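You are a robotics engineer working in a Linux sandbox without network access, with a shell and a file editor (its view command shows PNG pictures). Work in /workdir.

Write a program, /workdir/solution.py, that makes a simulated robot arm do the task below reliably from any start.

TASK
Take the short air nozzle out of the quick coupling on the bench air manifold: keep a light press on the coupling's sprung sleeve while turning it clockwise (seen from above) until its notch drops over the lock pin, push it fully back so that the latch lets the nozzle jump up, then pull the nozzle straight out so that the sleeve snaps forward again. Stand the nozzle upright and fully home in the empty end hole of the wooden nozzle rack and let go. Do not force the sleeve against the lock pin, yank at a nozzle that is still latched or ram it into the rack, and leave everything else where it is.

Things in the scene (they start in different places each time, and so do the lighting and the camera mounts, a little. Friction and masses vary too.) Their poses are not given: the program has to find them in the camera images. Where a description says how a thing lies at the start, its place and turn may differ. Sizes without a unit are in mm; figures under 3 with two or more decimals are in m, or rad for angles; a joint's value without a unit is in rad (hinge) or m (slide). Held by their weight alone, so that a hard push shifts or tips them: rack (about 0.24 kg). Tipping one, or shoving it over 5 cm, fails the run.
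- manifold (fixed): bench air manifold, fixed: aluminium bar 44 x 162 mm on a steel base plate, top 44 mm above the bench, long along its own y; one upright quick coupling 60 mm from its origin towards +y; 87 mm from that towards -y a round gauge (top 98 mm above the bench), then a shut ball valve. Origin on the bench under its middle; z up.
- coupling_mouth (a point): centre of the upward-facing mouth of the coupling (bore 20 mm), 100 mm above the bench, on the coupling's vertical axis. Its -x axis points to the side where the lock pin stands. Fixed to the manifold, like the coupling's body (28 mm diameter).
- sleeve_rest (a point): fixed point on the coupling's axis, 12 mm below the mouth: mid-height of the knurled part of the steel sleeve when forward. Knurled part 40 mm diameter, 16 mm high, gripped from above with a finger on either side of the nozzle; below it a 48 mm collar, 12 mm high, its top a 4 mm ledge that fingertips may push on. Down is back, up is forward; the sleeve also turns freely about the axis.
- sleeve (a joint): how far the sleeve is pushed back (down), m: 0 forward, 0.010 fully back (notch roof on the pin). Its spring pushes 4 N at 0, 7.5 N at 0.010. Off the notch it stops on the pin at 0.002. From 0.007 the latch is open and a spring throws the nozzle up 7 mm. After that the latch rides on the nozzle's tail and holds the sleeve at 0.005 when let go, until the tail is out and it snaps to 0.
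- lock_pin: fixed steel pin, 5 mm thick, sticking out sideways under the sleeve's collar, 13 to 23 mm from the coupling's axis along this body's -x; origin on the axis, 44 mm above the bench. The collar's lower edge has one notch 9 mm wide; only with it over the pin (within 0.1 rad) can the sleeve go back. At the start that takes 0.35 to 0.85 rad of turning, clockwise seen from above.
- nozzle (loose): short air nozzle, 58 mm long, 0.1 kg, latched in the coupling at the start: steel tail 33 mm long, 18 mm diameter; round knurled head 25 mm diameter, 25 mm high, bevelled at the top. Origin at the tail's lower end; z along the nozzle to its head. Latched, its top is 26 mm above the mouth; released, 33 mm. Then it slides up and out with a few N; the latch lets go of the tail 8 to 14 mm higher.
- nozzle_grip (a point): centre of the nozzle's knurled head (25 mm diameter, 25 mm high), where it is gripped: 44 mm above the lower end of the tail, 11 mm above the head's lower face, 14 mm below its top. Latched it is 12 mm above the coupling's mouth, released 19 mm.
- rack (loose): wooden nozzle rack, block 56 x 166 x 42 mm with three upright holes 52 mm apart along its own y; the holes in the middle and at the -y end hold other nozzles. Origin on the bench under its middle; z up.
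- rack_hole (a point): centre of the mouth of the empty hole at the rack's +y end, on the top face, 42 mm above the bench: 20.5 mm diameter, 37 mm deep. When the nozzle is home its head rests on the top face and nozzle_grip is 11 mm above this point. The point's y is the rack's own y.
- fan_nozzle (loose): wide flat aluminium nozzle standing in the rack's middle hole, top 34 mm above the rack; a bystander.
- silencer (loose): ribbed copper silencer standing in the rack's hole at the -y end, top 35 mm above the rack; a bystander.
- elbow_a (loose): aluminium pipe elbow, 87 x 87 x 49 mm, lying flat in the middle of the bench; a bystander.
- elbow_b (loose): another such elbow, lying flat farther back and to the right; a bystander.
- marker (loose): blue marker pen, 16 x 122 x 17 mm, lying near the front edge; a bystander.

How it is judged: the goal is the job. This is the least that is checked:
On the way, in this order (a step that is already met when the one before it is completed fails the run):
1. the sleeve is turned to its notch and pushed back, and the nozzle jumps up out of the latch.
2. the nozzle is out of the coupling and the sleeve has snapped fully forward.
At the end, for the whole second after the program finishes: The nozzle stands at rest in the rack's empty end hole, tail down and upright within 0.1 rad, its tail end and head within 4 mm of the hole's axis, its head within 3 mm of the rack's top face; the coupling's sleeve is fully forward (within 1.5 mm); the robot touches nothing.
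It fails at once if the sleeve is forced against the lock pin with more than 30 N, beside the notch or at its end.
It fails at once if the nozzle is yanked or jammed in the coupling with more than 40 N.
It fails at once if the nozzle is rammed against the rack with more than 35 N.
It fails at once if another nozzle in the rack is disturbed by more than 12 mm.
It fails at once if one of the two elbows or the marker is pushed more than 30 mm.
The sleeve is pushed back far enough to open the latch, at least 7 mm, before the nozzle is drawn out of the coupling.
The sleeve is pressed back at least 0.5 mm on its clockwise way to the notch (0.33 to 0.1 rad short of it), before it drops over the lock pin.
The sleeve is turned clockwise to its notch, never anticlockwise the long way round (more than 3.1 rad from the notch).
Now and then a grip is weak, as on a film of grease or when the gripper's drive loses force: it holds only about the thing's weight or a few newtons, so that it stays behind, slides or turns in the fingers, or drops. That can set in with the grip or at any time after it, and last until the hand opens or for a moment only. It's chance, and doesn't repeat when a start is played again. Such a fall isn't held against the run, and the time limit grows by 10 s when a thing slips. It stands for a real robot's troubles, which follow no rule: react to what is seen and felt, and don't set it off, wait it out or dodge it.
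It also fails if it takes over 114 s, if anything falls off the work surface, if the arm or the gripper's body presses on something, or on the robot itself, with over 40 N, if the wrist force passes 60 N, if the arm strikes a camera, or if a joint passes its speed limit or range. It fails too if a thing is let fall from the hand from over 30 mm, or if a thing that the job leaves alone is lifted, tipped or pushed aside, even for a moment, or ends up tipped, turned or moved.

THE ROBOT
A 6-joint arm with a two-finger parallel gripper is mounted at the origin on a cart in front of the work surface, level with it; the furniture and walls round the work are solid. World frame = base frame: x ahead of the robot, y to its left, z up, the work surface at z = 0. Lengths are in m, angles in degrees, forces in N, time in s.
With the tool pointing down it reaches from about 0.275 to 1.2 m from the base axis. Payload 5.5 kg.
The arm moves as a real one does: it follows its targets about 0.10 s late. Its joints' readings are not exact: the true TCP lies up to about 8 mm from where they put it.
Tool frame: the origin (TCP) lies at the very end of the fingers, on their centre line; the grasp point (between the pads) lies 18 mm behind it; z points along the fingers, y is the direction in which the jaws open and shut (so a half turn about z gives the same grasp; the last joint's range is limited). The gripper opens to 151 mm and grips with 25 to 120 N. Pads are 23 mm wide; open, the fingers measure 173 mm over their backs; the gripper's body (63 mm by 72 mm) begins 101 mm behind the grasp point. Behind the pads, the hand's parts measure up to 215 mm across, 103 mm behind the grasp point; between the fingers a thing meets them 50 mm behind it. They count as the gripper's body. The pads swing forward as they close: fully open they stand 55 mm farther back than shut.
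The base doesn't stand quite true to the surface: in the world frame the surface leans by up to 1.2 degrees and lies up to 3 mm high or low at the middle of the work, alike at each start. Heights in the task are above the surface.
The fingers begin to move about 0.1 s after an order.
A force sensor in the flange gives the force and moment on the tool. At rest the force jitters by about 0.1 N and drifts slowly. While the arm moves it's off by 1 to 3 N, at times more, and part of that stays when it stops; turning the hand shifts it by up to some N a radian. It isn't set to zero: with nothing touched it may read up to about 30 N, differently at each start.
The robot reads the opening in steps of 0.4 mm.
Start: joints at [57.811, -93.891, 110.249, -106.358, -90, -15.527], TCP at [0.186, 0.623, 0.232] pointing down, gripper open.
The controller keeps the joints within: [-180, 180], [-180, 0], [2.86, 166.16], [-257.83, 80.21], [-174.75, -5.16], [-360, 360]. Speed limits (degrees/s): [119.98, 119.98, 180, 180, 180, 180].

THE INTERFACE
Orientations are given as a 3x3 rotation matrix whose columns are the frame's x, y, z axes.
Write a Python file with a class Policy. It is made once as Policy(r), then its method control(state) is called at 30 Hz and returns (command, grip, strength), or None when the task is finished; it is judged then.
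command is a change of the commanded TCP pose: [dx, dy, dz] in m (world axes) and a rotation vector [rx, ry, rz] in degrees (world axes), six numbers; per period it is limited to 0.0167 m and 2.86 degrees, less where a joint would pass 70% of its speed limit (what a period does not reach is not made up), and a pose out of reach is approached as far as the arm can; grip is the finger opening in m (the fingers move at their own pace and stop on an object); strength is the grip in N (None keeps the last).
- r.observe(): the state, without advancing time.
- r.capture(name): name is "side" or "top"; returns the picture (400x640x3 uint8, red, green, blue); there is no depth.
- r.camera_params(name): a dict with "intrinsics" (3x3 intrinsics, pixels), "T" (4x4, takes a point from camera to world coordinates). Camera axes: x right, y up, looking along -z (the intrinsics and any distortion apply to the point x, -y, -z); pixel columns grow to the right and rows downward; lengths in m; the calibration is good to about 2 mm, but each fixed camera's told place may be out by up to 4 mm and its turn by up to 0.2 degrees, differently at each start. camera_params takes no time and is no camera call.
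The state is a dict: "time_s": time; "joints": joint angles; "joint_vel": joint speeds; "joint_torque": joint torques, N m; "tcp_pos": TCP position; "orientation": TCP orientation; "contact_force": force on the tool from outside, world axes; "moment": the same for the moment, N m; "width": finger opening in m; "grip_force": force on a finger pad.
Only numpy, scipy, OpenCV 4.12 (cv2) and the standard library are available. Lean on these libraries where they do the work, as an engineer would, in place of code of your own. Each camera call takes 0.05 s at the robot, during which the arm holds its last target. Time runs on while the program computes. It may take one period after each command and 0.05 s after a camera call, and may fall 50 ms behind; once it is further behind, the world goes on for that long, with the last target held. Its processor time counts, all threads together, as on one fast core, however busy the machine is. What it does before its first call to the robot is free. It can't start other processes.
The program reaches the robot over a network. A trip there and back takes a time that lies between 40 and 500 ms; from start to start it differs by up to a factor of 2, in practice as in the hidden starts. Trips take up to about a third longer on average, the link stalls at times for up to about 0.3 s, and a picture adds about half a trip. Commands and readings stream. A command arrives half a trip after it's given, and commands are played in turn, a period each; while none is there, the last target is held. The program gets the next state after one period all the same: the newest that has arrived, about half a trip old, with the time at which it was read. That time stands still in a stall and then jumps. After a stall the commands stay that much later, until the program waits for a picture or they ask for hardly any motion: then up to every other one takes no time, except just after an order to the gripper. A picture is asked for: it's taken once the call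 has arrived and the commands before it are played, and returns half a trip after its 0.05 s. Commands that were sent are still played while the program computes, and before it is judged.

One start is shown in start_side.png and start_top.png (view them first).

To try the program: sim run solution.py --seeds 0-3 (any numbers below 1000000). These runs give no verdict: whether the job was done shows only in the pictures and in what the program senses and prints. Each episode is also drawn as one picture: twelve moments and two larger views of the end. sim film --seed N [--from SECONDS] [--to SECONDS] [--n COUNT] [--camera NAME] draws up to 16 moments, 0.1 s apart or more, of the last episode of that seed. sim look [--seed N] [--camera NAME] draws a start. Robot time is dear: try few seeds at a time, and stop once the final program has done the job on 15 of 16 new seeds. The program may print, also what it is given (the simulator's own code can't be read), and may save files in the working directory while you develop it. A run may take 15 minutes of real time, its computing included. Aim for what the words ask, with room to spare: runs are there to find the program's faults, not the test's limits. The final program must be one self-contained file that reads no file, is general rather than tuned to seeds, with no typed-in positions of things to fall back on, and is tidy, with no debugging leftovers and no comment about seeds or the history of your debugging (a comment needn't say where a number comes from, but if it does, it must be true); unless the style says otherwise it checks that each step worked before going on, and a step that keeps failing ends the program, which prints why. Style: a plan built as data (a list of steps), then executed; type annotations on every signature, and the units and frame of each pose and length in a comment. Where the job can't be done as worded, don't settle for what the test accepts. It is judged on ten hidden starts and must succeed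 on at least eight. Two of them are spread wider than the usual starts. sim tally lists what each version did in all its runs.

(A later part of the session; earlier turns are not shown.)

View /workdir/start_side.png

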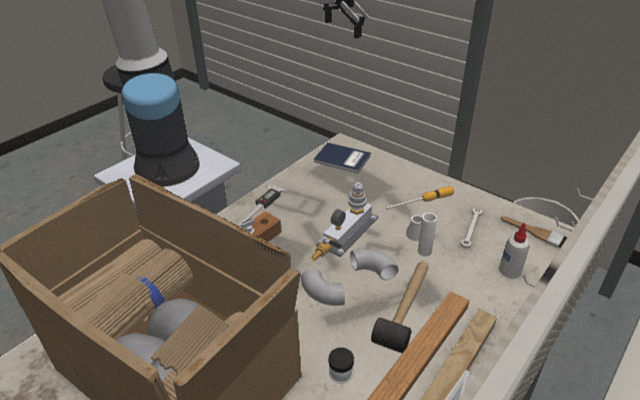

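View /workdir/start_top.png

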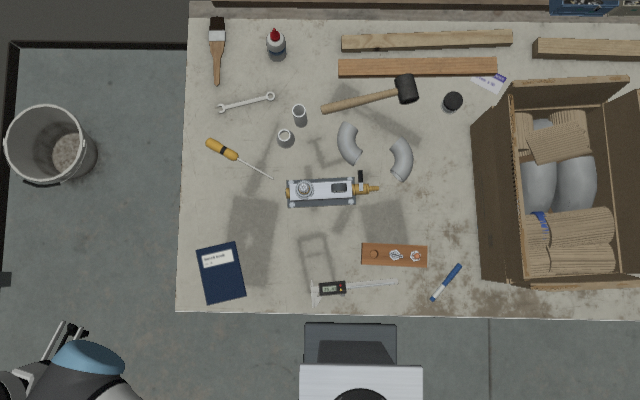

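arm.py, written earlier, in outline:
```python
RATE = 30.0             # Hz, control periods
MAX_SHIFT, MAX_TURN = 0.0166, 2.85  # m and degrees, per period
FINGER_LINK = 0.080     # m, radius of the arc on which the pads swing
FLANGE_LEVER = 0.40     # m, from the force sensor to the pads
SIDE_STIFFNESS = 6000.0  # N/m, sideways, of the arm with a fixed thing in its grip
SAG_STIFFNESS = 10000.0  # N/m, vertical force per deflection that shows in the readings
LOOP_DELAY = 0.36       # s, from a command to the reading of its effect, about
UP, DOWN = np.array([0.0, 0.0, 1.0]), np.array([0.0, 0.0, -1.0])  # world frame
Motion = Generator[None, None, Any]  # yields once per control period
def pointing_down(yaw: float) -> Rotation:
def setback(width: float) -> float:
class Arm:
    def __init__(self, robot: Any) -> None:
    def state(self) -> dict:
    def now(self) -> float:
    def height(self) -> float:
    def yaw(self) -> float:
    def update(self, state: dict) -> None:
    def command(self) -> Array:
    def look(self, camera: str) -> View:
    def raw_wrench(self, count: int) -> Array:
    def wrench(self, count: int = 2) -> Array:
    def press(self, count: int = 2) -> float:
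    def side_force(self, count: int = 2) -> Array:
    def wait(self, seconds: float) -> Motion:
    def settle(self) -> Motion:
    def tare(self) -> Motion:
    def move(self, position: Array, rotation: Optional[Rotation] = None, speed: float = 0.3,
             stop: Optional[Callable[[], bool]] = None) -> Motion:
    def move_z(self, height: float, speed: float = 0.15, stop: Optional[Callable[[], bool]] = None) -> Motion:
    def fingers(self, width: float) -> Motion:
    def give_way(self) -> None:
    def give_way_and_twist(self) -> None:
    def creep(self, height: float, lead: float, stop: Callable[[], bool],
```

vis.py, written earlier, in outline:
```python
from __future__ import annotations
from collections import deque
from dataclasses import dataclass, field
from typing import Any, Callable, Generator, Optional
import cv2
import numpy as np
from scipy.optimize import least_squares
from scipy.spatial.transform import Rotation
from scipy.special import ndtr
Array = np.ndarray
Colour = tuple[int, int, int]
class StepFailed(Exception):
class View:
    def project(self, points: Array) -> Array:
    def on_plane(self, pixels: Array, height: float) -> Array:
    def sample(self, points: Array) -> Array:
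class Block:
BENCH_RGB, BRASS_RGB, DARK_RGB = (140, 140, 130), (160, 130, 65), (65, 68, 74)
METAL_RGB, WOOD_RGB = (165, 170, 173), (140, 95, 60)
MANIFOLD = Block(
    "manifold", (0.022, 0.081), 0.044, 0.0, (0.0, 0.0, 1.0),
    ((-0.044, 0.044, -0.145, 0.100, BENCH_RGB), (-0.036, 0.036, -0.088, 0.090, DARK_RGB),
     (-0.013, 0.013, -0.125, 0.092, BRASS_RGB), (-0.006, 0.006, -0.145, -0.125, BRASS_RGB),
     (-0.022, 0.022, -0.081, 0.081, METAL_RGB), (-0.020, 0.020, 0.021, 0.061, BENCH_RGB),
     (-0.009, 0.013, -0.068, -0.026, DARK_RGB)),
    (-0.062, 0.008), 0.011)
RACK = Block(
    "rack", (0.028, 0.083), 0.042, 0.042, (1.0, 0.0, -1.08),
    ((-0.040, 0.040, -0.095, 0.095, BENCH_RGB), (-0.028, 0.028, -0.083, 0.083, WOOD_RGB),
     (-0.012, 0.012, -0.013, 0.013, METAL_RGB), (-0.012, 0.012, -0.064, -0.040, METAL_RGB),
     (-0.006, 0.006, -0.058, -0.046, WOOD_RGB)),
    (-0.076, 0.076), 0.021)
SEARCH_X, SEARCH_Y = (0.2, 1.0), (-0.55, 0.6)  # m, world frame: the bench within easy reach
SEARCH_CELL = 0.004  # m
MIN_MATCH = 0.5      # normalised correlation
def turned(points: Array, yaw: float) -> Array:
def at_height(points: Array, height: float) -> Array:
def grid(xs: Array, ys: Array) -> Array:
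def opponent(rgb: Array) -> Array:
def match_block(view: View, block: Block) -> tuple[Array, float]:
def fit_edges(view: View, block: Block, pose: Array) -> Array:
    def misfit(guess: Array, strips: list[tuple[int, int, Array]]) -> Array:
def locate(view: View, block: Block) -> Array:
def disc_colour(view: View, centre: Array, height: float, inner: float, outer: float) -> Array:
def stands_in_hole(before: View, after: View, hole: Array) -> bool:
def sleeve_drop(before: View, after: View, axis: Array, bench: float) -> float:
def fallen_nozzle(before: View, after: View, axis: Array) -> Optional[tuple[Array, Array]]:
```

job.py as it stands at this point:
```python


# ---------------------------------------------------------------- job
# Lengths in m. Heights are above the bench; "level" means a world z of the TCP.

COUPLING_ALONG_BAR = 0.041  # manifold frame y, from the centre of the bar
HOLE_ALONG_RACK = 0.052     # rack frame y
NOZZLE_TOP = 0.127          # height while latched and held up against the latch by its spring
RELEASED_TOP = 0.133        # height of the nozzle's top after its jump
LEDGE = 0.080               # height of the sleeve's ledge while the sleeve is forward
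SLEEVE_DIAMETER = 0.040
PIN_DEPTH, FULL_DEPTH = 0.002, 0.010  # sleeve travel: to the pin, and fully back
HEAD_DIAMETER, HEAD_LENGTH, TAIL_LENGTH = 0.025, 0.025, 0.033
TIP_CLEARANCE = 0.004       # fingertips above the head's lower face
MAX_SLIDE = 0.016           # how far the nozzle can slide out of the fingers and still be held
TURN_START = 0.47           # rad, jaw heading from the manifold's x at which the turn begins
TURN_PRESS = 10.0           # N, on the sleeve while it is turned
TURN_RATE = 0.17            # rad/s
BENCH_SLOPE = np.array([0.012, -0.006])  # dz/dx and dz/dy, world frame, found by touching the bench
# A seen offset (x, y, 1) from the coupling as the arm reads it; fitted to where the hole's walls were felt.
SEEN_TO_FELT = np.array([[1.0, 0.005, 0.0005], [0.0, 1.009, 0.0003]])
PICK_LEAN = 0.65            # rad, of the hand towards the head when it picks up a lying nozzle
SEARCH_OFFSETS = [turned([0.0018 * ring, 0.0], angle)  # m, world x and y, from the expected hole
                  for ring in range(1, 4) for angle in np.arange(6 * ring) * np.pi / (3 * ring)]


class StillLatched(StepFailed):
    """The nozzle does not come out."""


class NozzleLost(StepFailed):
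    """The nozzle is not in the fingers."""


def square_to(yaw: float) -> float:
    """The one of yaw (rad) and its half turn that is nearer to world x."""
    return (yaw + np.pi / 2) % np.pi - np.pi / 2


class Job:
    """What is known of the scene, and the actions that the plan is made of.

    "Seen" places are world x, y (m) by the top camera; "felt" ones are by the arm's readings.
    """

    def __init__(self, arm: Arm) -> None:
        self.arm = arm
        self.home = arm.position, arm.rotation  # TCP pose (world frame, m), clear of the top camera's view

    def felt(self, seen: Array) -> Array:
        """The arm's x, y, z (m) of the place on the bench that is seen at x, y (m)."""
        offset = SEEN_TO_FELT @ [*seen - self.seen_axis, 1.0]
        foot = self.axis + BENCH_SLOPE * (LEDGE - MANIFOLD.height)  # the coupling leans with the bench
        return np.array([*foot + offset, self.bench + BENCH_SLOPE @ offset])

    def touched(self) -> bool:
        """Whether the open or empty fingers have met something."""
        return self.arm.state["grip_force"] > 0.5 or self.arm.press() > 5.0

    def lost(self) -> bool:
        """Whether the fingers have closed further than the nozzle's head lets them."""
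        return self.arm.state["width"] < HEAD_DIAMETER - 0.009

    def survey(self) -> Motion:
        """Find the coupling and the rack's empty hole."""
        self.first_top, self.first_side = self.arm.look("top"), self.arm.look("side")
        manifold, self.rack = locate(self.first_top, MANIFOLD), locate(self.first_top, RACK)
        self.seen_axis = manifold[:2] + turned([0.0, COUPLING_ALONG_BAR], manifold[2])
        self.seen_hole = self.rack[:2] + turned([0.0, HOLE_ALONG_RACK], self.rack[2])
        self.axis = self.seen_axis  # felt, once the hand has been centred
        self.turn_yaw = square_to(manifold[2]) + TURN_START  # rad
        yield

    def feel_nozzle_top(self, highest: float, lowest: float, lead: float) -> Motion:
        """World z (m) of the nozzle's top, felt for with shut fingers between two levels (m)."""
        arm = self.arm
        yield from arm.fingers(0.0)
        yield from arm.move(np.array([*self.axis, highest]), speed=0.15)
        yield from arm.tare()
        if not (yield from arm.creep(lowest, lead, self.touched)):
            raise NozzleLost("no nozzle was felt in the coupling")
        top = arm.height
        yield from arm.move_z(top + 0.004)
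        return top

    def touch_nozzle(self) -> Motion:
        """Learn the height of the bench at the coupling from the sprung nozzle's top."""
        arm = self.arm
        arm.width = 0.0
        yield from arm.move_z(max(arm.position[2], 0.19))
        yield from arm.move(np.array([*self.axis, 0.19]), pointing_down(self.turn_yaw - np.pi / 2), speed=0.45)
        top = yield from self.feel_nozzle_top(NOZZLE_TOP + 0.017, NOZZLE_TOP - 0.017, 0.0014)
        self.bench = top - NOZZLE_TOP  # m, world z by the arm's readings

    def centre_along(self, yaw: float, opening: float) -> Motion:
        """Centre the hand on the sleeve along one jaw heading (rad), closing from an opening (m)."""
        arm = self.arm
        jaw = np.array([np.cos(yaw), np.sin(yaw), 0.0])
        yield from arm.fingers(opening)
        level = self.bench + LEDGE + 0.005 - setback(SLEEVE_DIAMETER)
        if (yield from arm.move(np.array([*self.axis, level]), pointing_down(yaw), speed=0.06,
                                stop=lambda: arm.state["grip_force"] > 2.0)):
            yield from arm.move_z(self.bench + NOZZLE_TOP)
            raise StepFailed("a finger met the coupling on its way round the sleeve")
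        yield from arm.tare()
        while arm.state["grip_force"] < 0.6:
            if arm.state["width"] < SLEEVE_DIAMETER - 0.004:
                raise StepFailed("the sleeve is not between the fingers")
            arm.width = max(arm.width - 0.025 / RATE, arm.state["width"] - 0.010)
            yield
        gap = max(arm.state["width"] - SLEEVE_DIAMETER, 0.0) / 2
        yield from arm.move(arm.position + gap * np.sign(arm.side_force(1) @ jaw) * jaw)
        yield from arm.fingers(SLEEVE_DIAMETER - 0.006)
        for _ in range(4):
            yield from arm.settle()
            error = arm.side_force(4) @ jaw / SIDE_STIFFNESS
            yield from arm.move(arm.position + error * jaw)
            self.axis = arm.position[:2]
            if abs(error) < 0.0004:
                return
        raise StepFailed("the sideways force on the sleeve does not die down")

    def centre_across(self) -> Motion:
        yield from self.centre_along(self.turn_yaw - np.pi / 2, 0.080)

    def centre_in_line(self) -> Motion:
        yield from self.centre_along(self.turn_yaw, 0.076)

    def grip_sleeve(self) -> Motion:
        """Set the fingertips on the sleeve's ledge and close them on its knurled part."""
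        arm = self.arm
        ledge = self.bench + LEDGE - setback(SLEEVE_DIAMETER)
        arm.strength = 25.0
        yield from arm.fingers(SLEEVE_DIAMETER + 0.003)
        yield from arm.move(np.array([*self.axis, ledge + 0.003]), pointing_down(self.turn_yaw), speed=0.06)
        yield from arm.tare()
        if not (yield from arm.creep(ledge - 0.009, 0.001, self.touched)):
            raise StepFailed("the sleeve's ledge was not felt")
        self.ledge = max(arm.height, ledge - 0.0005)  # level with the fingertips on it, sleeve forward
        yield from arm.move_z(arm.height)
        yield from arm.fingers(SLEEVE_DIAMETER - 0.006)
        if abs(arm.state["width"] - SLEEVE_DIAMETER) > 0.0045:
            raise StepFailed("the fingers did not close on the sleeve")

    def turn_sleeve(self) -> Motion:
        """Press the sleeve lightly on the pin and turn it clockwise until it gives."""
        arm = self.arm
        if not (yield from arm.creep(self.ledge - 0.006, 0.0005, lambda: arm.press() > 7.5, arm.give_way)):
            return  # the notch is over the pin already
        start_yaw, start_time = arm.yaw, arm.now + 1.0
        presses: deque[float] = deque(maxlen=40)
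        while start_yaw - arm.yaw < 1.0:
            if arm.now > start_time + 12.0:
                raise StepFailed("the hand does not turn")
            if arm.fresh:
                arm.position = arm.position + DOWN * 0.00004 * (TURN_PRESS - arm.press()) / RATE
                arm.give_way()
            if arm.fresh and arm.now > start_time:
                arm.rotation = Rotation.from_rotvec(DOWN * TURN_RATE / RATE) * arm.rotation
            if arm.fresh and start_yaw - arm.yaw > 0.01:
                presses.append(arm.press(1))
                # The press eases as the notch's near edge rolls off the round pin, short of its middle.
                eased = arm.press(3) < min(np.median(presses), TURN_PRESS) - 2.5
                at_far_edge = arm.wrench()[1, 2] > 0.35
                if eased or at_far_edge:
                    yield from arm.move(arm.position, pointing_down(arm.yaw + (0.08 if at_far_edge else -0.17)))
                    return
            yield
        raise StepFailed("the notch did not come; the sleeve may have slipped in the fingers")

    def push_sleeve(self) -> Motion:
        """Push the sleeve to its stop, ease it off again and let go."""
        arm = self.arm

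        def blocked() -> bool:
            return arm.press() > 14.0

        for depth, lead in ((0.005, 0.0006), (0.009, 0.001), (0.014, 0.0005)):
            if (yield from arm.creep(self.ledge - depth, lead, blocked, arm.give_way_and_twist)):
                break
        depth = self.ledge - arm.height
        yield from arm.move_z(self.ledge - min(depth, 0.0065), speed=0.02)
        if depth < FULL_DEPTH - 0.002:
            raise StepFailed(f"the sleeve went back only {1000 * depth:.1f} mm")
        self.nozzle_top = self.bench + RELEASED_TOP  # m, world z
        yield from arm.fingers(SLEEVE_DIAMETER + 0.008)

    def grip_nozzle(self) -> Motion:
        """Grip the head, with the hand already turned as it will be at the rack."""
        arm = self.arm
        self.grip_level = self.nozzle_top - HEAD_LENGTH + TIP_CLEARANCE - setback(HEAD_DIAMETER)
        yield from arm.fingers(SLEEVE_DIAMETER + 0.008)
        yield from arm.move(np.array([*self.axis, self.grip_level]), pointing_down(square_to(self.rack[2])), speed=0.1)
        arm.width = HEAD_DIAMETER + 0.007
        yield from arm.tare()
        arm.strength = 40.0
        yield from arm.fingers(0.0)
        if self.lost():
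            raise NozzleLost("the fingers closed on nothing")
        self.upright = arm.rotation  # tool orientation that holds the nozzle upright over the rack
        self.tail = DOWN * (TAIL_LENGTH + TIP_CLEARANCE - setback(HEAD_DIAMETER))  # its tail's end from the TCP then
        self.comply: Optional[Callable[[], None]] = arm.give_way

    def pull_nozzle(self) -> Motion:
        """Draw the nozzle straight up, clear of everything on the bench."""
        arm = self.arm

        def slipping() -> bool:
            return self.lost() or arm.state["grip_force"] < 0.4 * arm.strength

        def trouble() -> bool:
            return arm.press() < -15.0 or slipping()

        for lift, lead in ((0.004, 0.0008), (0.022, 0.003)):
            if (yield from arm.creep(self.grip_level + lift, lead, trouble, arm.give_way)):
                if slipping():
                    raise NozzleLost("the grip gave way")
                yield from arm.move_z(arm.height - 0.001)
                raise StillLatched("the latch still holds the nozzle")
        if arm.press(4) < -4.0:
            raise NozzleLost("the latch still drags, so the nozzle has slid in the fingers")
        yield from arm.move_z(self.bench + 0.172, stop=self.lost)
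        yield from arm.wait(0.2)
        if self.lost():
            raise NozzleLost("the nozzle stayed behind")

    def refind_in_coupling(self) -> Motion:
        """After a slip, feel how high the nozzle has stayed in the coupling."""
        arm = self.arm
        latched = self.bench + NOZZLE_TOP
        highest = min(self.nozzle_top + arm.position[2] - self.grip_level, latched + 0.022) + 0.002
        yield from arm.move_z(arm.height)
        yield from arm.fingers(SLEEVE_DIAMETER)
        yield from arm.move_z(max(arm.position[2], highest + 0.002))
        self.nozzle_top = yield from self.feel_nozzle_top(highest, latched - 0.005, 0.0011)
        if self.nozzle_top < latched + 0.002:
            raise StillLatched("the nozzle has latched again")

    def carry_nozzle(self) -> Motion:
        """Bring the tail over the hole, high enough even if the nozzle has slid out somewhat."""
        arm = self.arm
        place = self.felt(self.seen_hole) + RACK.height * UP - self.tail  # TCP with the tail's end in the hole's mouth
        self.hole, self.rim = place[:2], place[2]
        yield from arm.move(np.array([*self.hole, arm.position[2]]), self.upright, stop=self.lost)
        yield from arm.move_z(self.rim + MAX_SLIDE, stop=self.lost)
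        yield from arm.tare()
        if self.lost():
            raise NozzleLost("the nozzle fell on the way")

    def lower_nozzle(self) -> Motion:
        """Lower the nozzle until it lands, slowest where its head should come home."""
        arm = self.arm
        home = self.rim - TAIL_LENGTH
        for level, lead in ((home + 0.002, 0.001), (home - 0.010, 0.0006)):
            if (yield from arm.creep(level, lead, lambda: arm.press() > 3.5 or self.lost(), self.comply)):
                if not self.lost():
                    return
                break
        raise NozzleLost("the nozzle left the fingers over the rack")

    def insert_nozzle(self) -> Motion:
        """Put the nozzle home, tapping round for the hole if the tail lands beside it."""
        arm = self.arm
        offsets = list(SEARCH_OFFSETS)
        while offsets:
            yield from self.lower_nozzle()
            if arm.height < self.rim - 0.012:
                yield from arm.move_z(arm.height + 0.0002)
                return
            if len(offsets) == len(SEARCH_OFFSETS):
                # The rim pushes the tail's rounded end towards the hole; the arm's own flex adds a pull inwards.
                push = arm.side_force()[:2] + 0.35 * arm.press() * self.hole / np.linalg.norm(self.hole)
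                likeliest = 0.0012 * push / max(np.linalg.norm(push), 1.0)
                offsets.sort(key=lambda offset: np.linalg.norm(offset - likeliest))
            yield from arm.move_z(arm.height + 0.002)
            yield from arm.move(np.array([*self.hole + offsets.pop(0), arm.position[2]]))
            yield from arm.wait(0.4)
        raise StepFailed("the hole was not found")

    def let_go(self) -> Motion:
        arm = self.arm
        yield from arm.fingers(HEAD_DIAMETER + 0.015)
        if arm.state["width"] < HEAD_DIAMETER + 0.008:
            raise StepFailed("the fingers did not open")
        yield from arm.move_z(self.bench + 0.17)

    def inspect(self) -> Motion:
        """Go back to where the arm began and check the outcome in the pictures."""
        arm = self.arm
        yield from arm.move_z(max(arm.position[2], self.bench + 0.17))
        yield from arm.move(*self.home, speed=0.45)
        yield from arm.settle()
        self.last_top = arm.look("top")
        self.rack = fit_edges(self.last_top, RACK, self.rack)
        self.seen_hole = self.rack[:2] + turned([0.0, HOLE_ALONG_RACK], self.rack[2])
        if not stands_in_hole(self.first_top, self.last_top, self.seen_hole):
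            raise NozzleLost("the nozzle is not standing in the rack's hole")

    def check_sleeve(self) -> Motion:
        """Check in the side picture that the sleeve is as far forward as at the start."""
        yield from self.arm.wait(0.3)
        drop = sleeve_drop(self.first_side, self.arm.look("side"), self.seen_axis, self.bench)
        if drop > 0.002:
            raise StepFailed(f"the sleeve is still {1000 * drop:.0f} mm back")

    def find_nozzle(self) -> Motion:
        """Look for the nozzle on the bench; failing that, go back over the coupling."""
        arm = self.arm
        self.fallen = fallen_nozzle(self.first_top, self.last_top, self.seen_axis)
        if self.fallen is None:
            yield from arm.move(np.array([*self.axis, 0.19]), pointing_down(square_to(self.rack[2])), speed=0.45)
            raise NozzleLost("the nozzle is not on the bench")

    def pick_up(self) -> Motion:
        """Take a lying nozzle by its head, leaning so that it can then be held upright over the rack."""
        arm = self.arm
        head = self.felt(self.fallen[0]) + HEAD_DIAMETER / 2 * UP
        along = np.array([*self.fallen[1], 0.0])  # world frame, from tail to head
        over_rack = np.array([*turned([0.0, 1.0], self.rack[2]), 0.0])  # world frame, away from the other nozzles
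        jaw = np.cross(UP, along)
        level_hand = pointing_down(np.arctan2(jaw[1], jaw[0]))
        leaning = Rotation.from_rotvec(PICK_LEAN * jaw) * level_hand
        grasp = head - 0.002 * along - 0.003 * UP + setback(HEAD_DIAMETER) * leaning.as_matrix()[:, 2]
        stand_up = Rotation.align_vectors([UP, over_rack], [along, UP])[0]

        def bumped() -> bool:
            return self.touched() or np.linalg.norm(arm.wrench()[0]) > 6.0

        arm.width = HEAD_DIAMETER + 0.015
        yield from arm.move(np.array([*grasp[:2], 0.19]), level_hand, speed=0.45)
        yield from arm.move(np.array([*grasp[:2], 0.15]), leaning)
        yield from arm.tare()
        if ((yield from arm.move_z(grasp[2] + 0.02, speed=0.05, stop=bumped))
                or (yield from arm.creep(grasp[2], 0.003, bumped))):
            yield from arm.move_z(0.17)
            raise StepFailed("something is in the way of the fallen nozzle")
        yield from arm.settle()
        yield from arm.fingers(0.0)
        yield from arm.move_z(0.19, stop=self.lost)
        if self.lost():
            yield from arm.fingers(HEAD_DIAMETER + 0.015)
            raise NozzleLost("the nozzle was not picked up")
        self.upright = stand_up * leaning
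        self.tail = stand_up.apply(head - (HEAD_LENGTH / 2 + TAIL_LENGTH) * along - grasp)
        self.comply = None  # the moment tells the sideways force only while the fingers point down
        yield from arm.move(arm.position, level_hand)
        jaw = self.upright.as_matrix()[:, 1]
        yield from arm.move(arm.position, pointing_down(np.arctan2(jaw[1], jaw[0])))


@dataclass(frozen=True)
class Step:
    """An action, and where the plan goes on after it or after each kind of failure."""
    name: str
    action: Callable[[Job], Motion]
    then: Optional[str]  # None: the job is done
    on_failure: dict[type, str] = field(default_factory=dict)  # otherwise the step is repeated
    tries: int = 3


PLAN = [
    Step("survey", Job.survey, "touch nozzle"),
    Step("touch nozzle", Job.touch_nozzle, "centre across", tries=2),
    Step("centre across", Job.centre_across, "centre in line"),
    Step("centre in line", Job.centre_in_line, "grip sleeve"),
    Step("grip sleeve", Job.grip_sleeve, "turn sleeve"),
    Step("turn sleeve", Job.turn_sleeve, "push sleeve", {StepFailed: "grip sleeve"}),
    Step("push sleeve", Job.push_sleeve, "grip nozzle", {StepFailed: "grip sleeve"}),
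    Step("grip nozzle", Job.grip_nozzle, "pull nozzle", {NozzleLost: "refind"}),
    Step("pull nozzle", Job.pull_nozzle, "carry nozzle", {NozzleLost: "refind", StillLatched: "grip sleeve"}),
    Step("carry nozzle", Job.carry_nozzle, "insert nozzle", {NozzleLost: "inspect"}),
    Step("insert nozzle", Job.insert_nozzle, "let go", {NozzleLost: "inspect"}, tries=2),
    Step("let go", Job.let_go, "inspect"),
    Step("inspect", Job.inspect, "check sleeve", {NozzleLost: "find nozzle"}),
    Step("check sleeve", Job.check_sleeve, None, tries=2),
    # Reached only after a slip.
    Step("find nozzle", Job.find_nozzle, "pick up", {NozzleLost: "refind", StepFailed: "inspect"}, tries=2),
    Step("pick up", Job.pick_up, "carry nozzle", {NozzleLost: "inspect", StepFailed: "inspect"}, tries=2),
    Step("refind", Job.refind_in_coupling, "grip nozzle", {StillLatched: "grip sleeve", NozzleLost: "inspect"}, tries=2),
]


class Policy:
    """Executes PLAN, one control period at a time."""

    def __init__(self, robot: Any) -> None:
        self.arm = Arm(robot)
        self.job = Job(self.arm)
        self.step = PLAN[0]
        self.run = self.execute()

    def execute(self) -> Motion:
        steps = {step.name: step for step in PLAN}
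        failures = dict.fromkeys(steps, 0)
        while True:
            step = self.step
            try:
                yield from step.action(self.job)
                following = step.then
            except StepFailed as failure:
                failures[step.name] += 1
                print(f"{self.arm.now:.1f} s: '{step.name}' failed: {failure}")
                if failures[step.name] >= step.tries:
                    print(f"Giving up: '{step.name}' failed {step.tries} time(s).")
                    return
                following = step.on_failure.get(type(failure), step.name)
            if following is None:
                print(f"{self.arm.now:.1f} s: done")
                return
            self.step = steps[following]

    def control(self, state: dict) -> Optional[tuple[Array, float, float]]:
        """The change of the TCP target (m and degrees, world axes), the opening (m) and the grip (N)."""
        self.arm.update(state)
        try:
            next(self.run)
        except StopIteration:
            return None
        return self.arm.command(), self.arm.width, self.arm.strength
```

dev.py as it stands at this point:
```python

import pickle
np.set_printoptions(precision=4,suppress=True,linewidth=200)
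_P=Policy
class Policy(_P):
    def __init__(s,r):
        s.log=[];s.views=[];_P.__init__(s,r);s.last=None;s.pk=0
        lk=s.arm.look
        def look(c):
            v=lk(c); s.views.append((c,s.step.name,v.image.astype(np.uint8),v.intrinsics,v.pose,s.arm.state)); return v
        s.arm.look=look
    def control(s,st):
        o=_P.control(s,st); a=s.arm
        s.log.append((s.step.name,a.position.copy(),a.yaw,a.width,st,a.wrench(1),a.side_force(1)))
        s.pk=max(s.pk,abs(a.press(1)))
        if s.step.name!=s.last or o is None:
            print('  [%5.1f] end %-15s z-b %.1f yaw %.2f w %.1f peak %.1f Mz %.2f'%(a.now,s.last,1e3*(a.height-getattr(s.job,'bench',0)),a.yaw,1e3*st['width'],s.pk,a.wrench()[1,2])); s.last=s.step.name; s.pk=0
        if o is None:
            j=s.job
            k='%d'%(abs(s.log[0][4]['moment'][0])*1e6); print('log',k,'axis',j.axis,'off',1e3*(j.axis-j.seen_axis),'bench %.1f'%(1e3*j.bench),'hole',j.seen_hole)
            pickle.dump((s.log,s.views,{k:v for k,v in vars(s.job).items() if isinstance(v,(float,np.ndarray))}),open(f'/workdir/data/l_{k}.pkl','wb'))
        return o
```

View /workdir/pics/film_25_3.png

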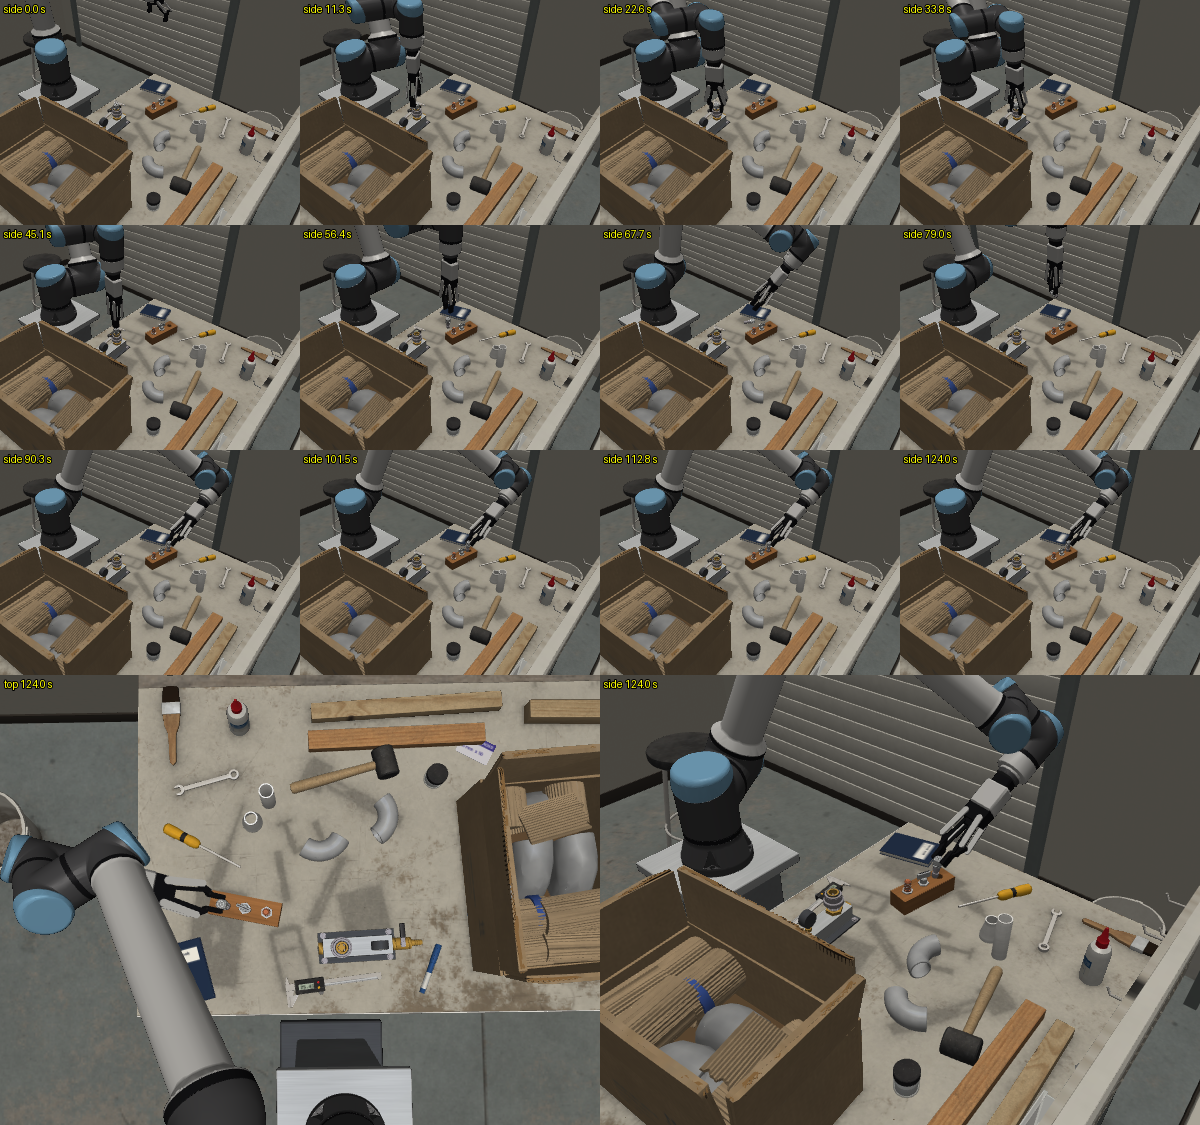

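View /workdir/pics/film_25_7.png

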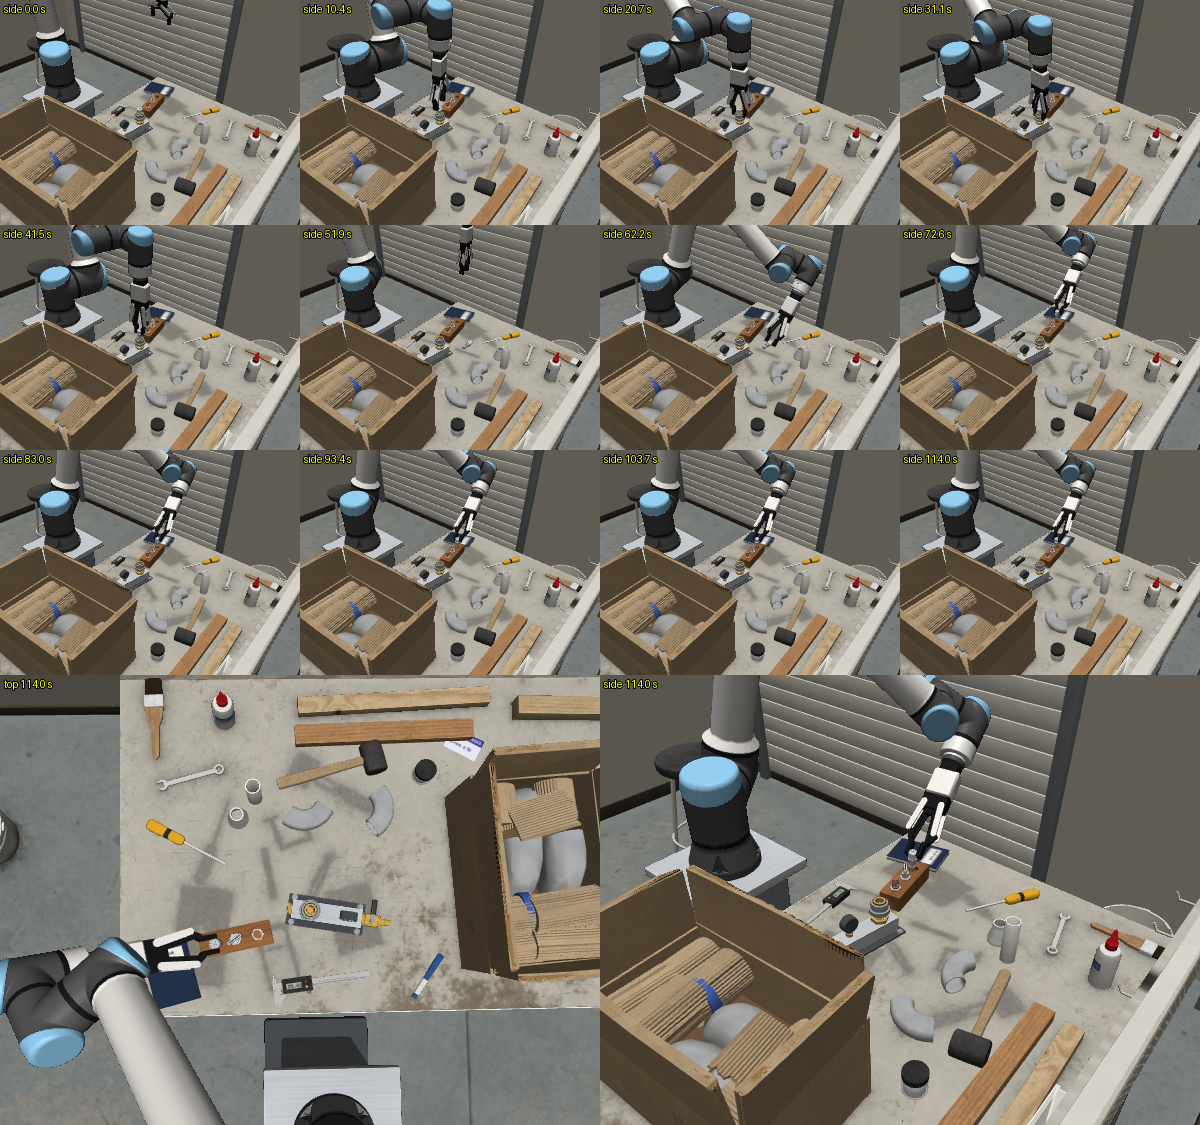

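```bash
cd /workdir; cat > snap.py <<'E'

def _ins(self):
    arm=self.arm
    arm.look('top');arm.look('side')
    yield from self.lower_nozzle()
    print('landed',1e3*(arm.height-self.rim),arm.wrench(),self.fallen,self.tail)
    yield from arm.move_z(arm.height+.001); yield from arm.settle()
    arm.look('top');arm.look('side')
    raise StepFailed('stop')
import dataclasses
PLAN[:]=[dataclasses.replace(s,action=_ins,tries=1) if s.name=='insert nozzle' else s for s in PLAN]
E
(cat vis.py arm.py job.py dev.py drop.py snap.py; echo FRAC=0.45) > t.py; sim run t.py --seeds 3,7 | grep -v "end [ctgsN]"
cat > sv.py <<'E'
from vis import *
import pickle,sys
rows=[]
for k in sys.argv[1:]:
  L,V,J=pickle.load(open(f'data/l_{k}.pkl','rb'))
  W=[(v[0],View(v[2].astype(np.float32),v[3],v[4])) for v in V]
  T=[w for n,w in W if n=='top'];S=[w for n,w in W if n=='side']
  h=np.array([*J['seen_hole'],.046]);o=[]
  def crop(v,P,marks):
    c=np.round(v.project(P)).astype(int);im=cv2.resize(v.image[c[1]-20:c[1]+20,c[0]-20:c[0]+20],None,fx=10,fy=10,interpolation=cv2.INTER_CUBIC).clip(0,255).astype(np.uint8)
    for m in marks: cv2.circle(im,tuple(((v.project(m)-c+20.5)*10).astype(int).tolist()),3,(255,0,0),-1)
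    return im
  f=fallen_nozzle(T[0],T[-3],J['seen_axis']);P=np.array([*f[0],.0125])
  o=[crop(T[-3],P,[P,P-.0455*np.array([*f[1],0])]),crop(T[-1],h,[h,h+[0,0,.058]]),crop(S[-2],h+[0,0,.03],[h,h+[0,0,.058]]),crop(S[-1],h+[0,0,.03],[h,h+[0,0,.058]])]
  rows.append(np.hstack(o))
cv2.imwrite('z.png',np.vstack(rows)[...,::-1])
E
python3 sv.py 718 80818
```

View /workdir/z.png

```text
seed 3: ran (82.99 s, 1.66 s of it while the program computed)
  peaks (forces smoothed over 0.04 s; joint_speed as a share of its limit): {'wrist_N': 20.2, 'joint_speed': 0.59}
  printed:
      [ 40.4] end push sleeve     z-b 70.9 yaw -0.12 w 47.5 peak 20.7 Mz 0.01
      [ 47.8] end pull nozzle     z-b 156.6 yaw -0.20 w 22.1 peak 7.8 Mz 0.00
    50.1 s: 'carry nozzle' failed: the nozzle fell on the way
    52.6 s: 'inspect' failed: the nozzle is not standing in the rack's hole
      [ 52.6] end inspect         z-b 227.4 yaw -0.29 w -0.0 peak 1.5 Mz -0.00
      [ 68.1] end pick up         z-b 185.3 yaw 0.19 w 21.4 peak 5.4 Mz 0.01
    landed -2.7815324873217278 [[-0.7487  0.4555  4.1149]
     [-1.0375  0.439  -0.2503]] (array([0.4175, 0.2578]), array([ 0.6341, -0.7732])) [ 0.0008  0.0037 -0.0429]
    80.6 s: 'insert nozzle' failed: stop
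    Giving up: 'insert nozzle' failed 1 time(s).
      [ 80.6] end insert nozzle   z-b 82.7 yaw -0.20 w 21.4 peak 12.8 Mz 0.00
    log 718 axis [0.4391 0.0011] off [ 3.2896 -1.1372] bench 4.6 hole [0.5396 0.2741]
seed 7: ran (78.72 s, 1.64 s of it while the program computed)
  peaks (forces smoothed over 0.04 s; joint_speed as a share of its limit): {'wrist_N': 18.9, 'joint_speed': 0.6}
  printed:
      [ 35.8] end push sleeve     z-b 71.0 yaw -0.07 w 47.8 peak 18.8 Mz -0.01
      [ 42.8] end pull nozzle     z-b 160.6 yaw 0.20 w 22.1 peak 7.8 Mz 0.00
    45.4 s: 'carry nozzle' failed: the nozzle fell on the way
    47.9 s: 'inspect' failed: the nozzle is not standing in the rack's hole
      [ 47.9] end inspect         z-b 226.8 yaw -0.29 w 0.0 peak 4.3 Mz -0.03
      [ 65.2] end pick up         z-b 184.7 yaw 0.08 w 21.8 peak 4.3 Mz 0.11
    landed -1.6561132580616005 [[-0.8788  0.363   4.4044]
     [-1.0214  0.0678 -0.3088]] (array([0.5485, 0.1535]), array([-0.9189,  0.3944])) [-0.0007  0.0037 -0.0429]
    76.3 s: 'insert nozzle' failed: stop
    Giving up: 'insert nozzle' failed 1 time(s).
      [ 76.3] end insert nozzle   z-b 82.0 yaw 0.20 w 21.8 peak 15.1 Mz 0.01
    log 80818 axis [0.5196 0.0439] off [ 4.9636 -3.427 ] bench 5.2 hole [0.4432 0.2671]
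seed 3 drawn, picture: /workdir/pics/film_27_3.png
seed 7 drawn, picture: /workdir/pics/film_27_7.png
2 run
```

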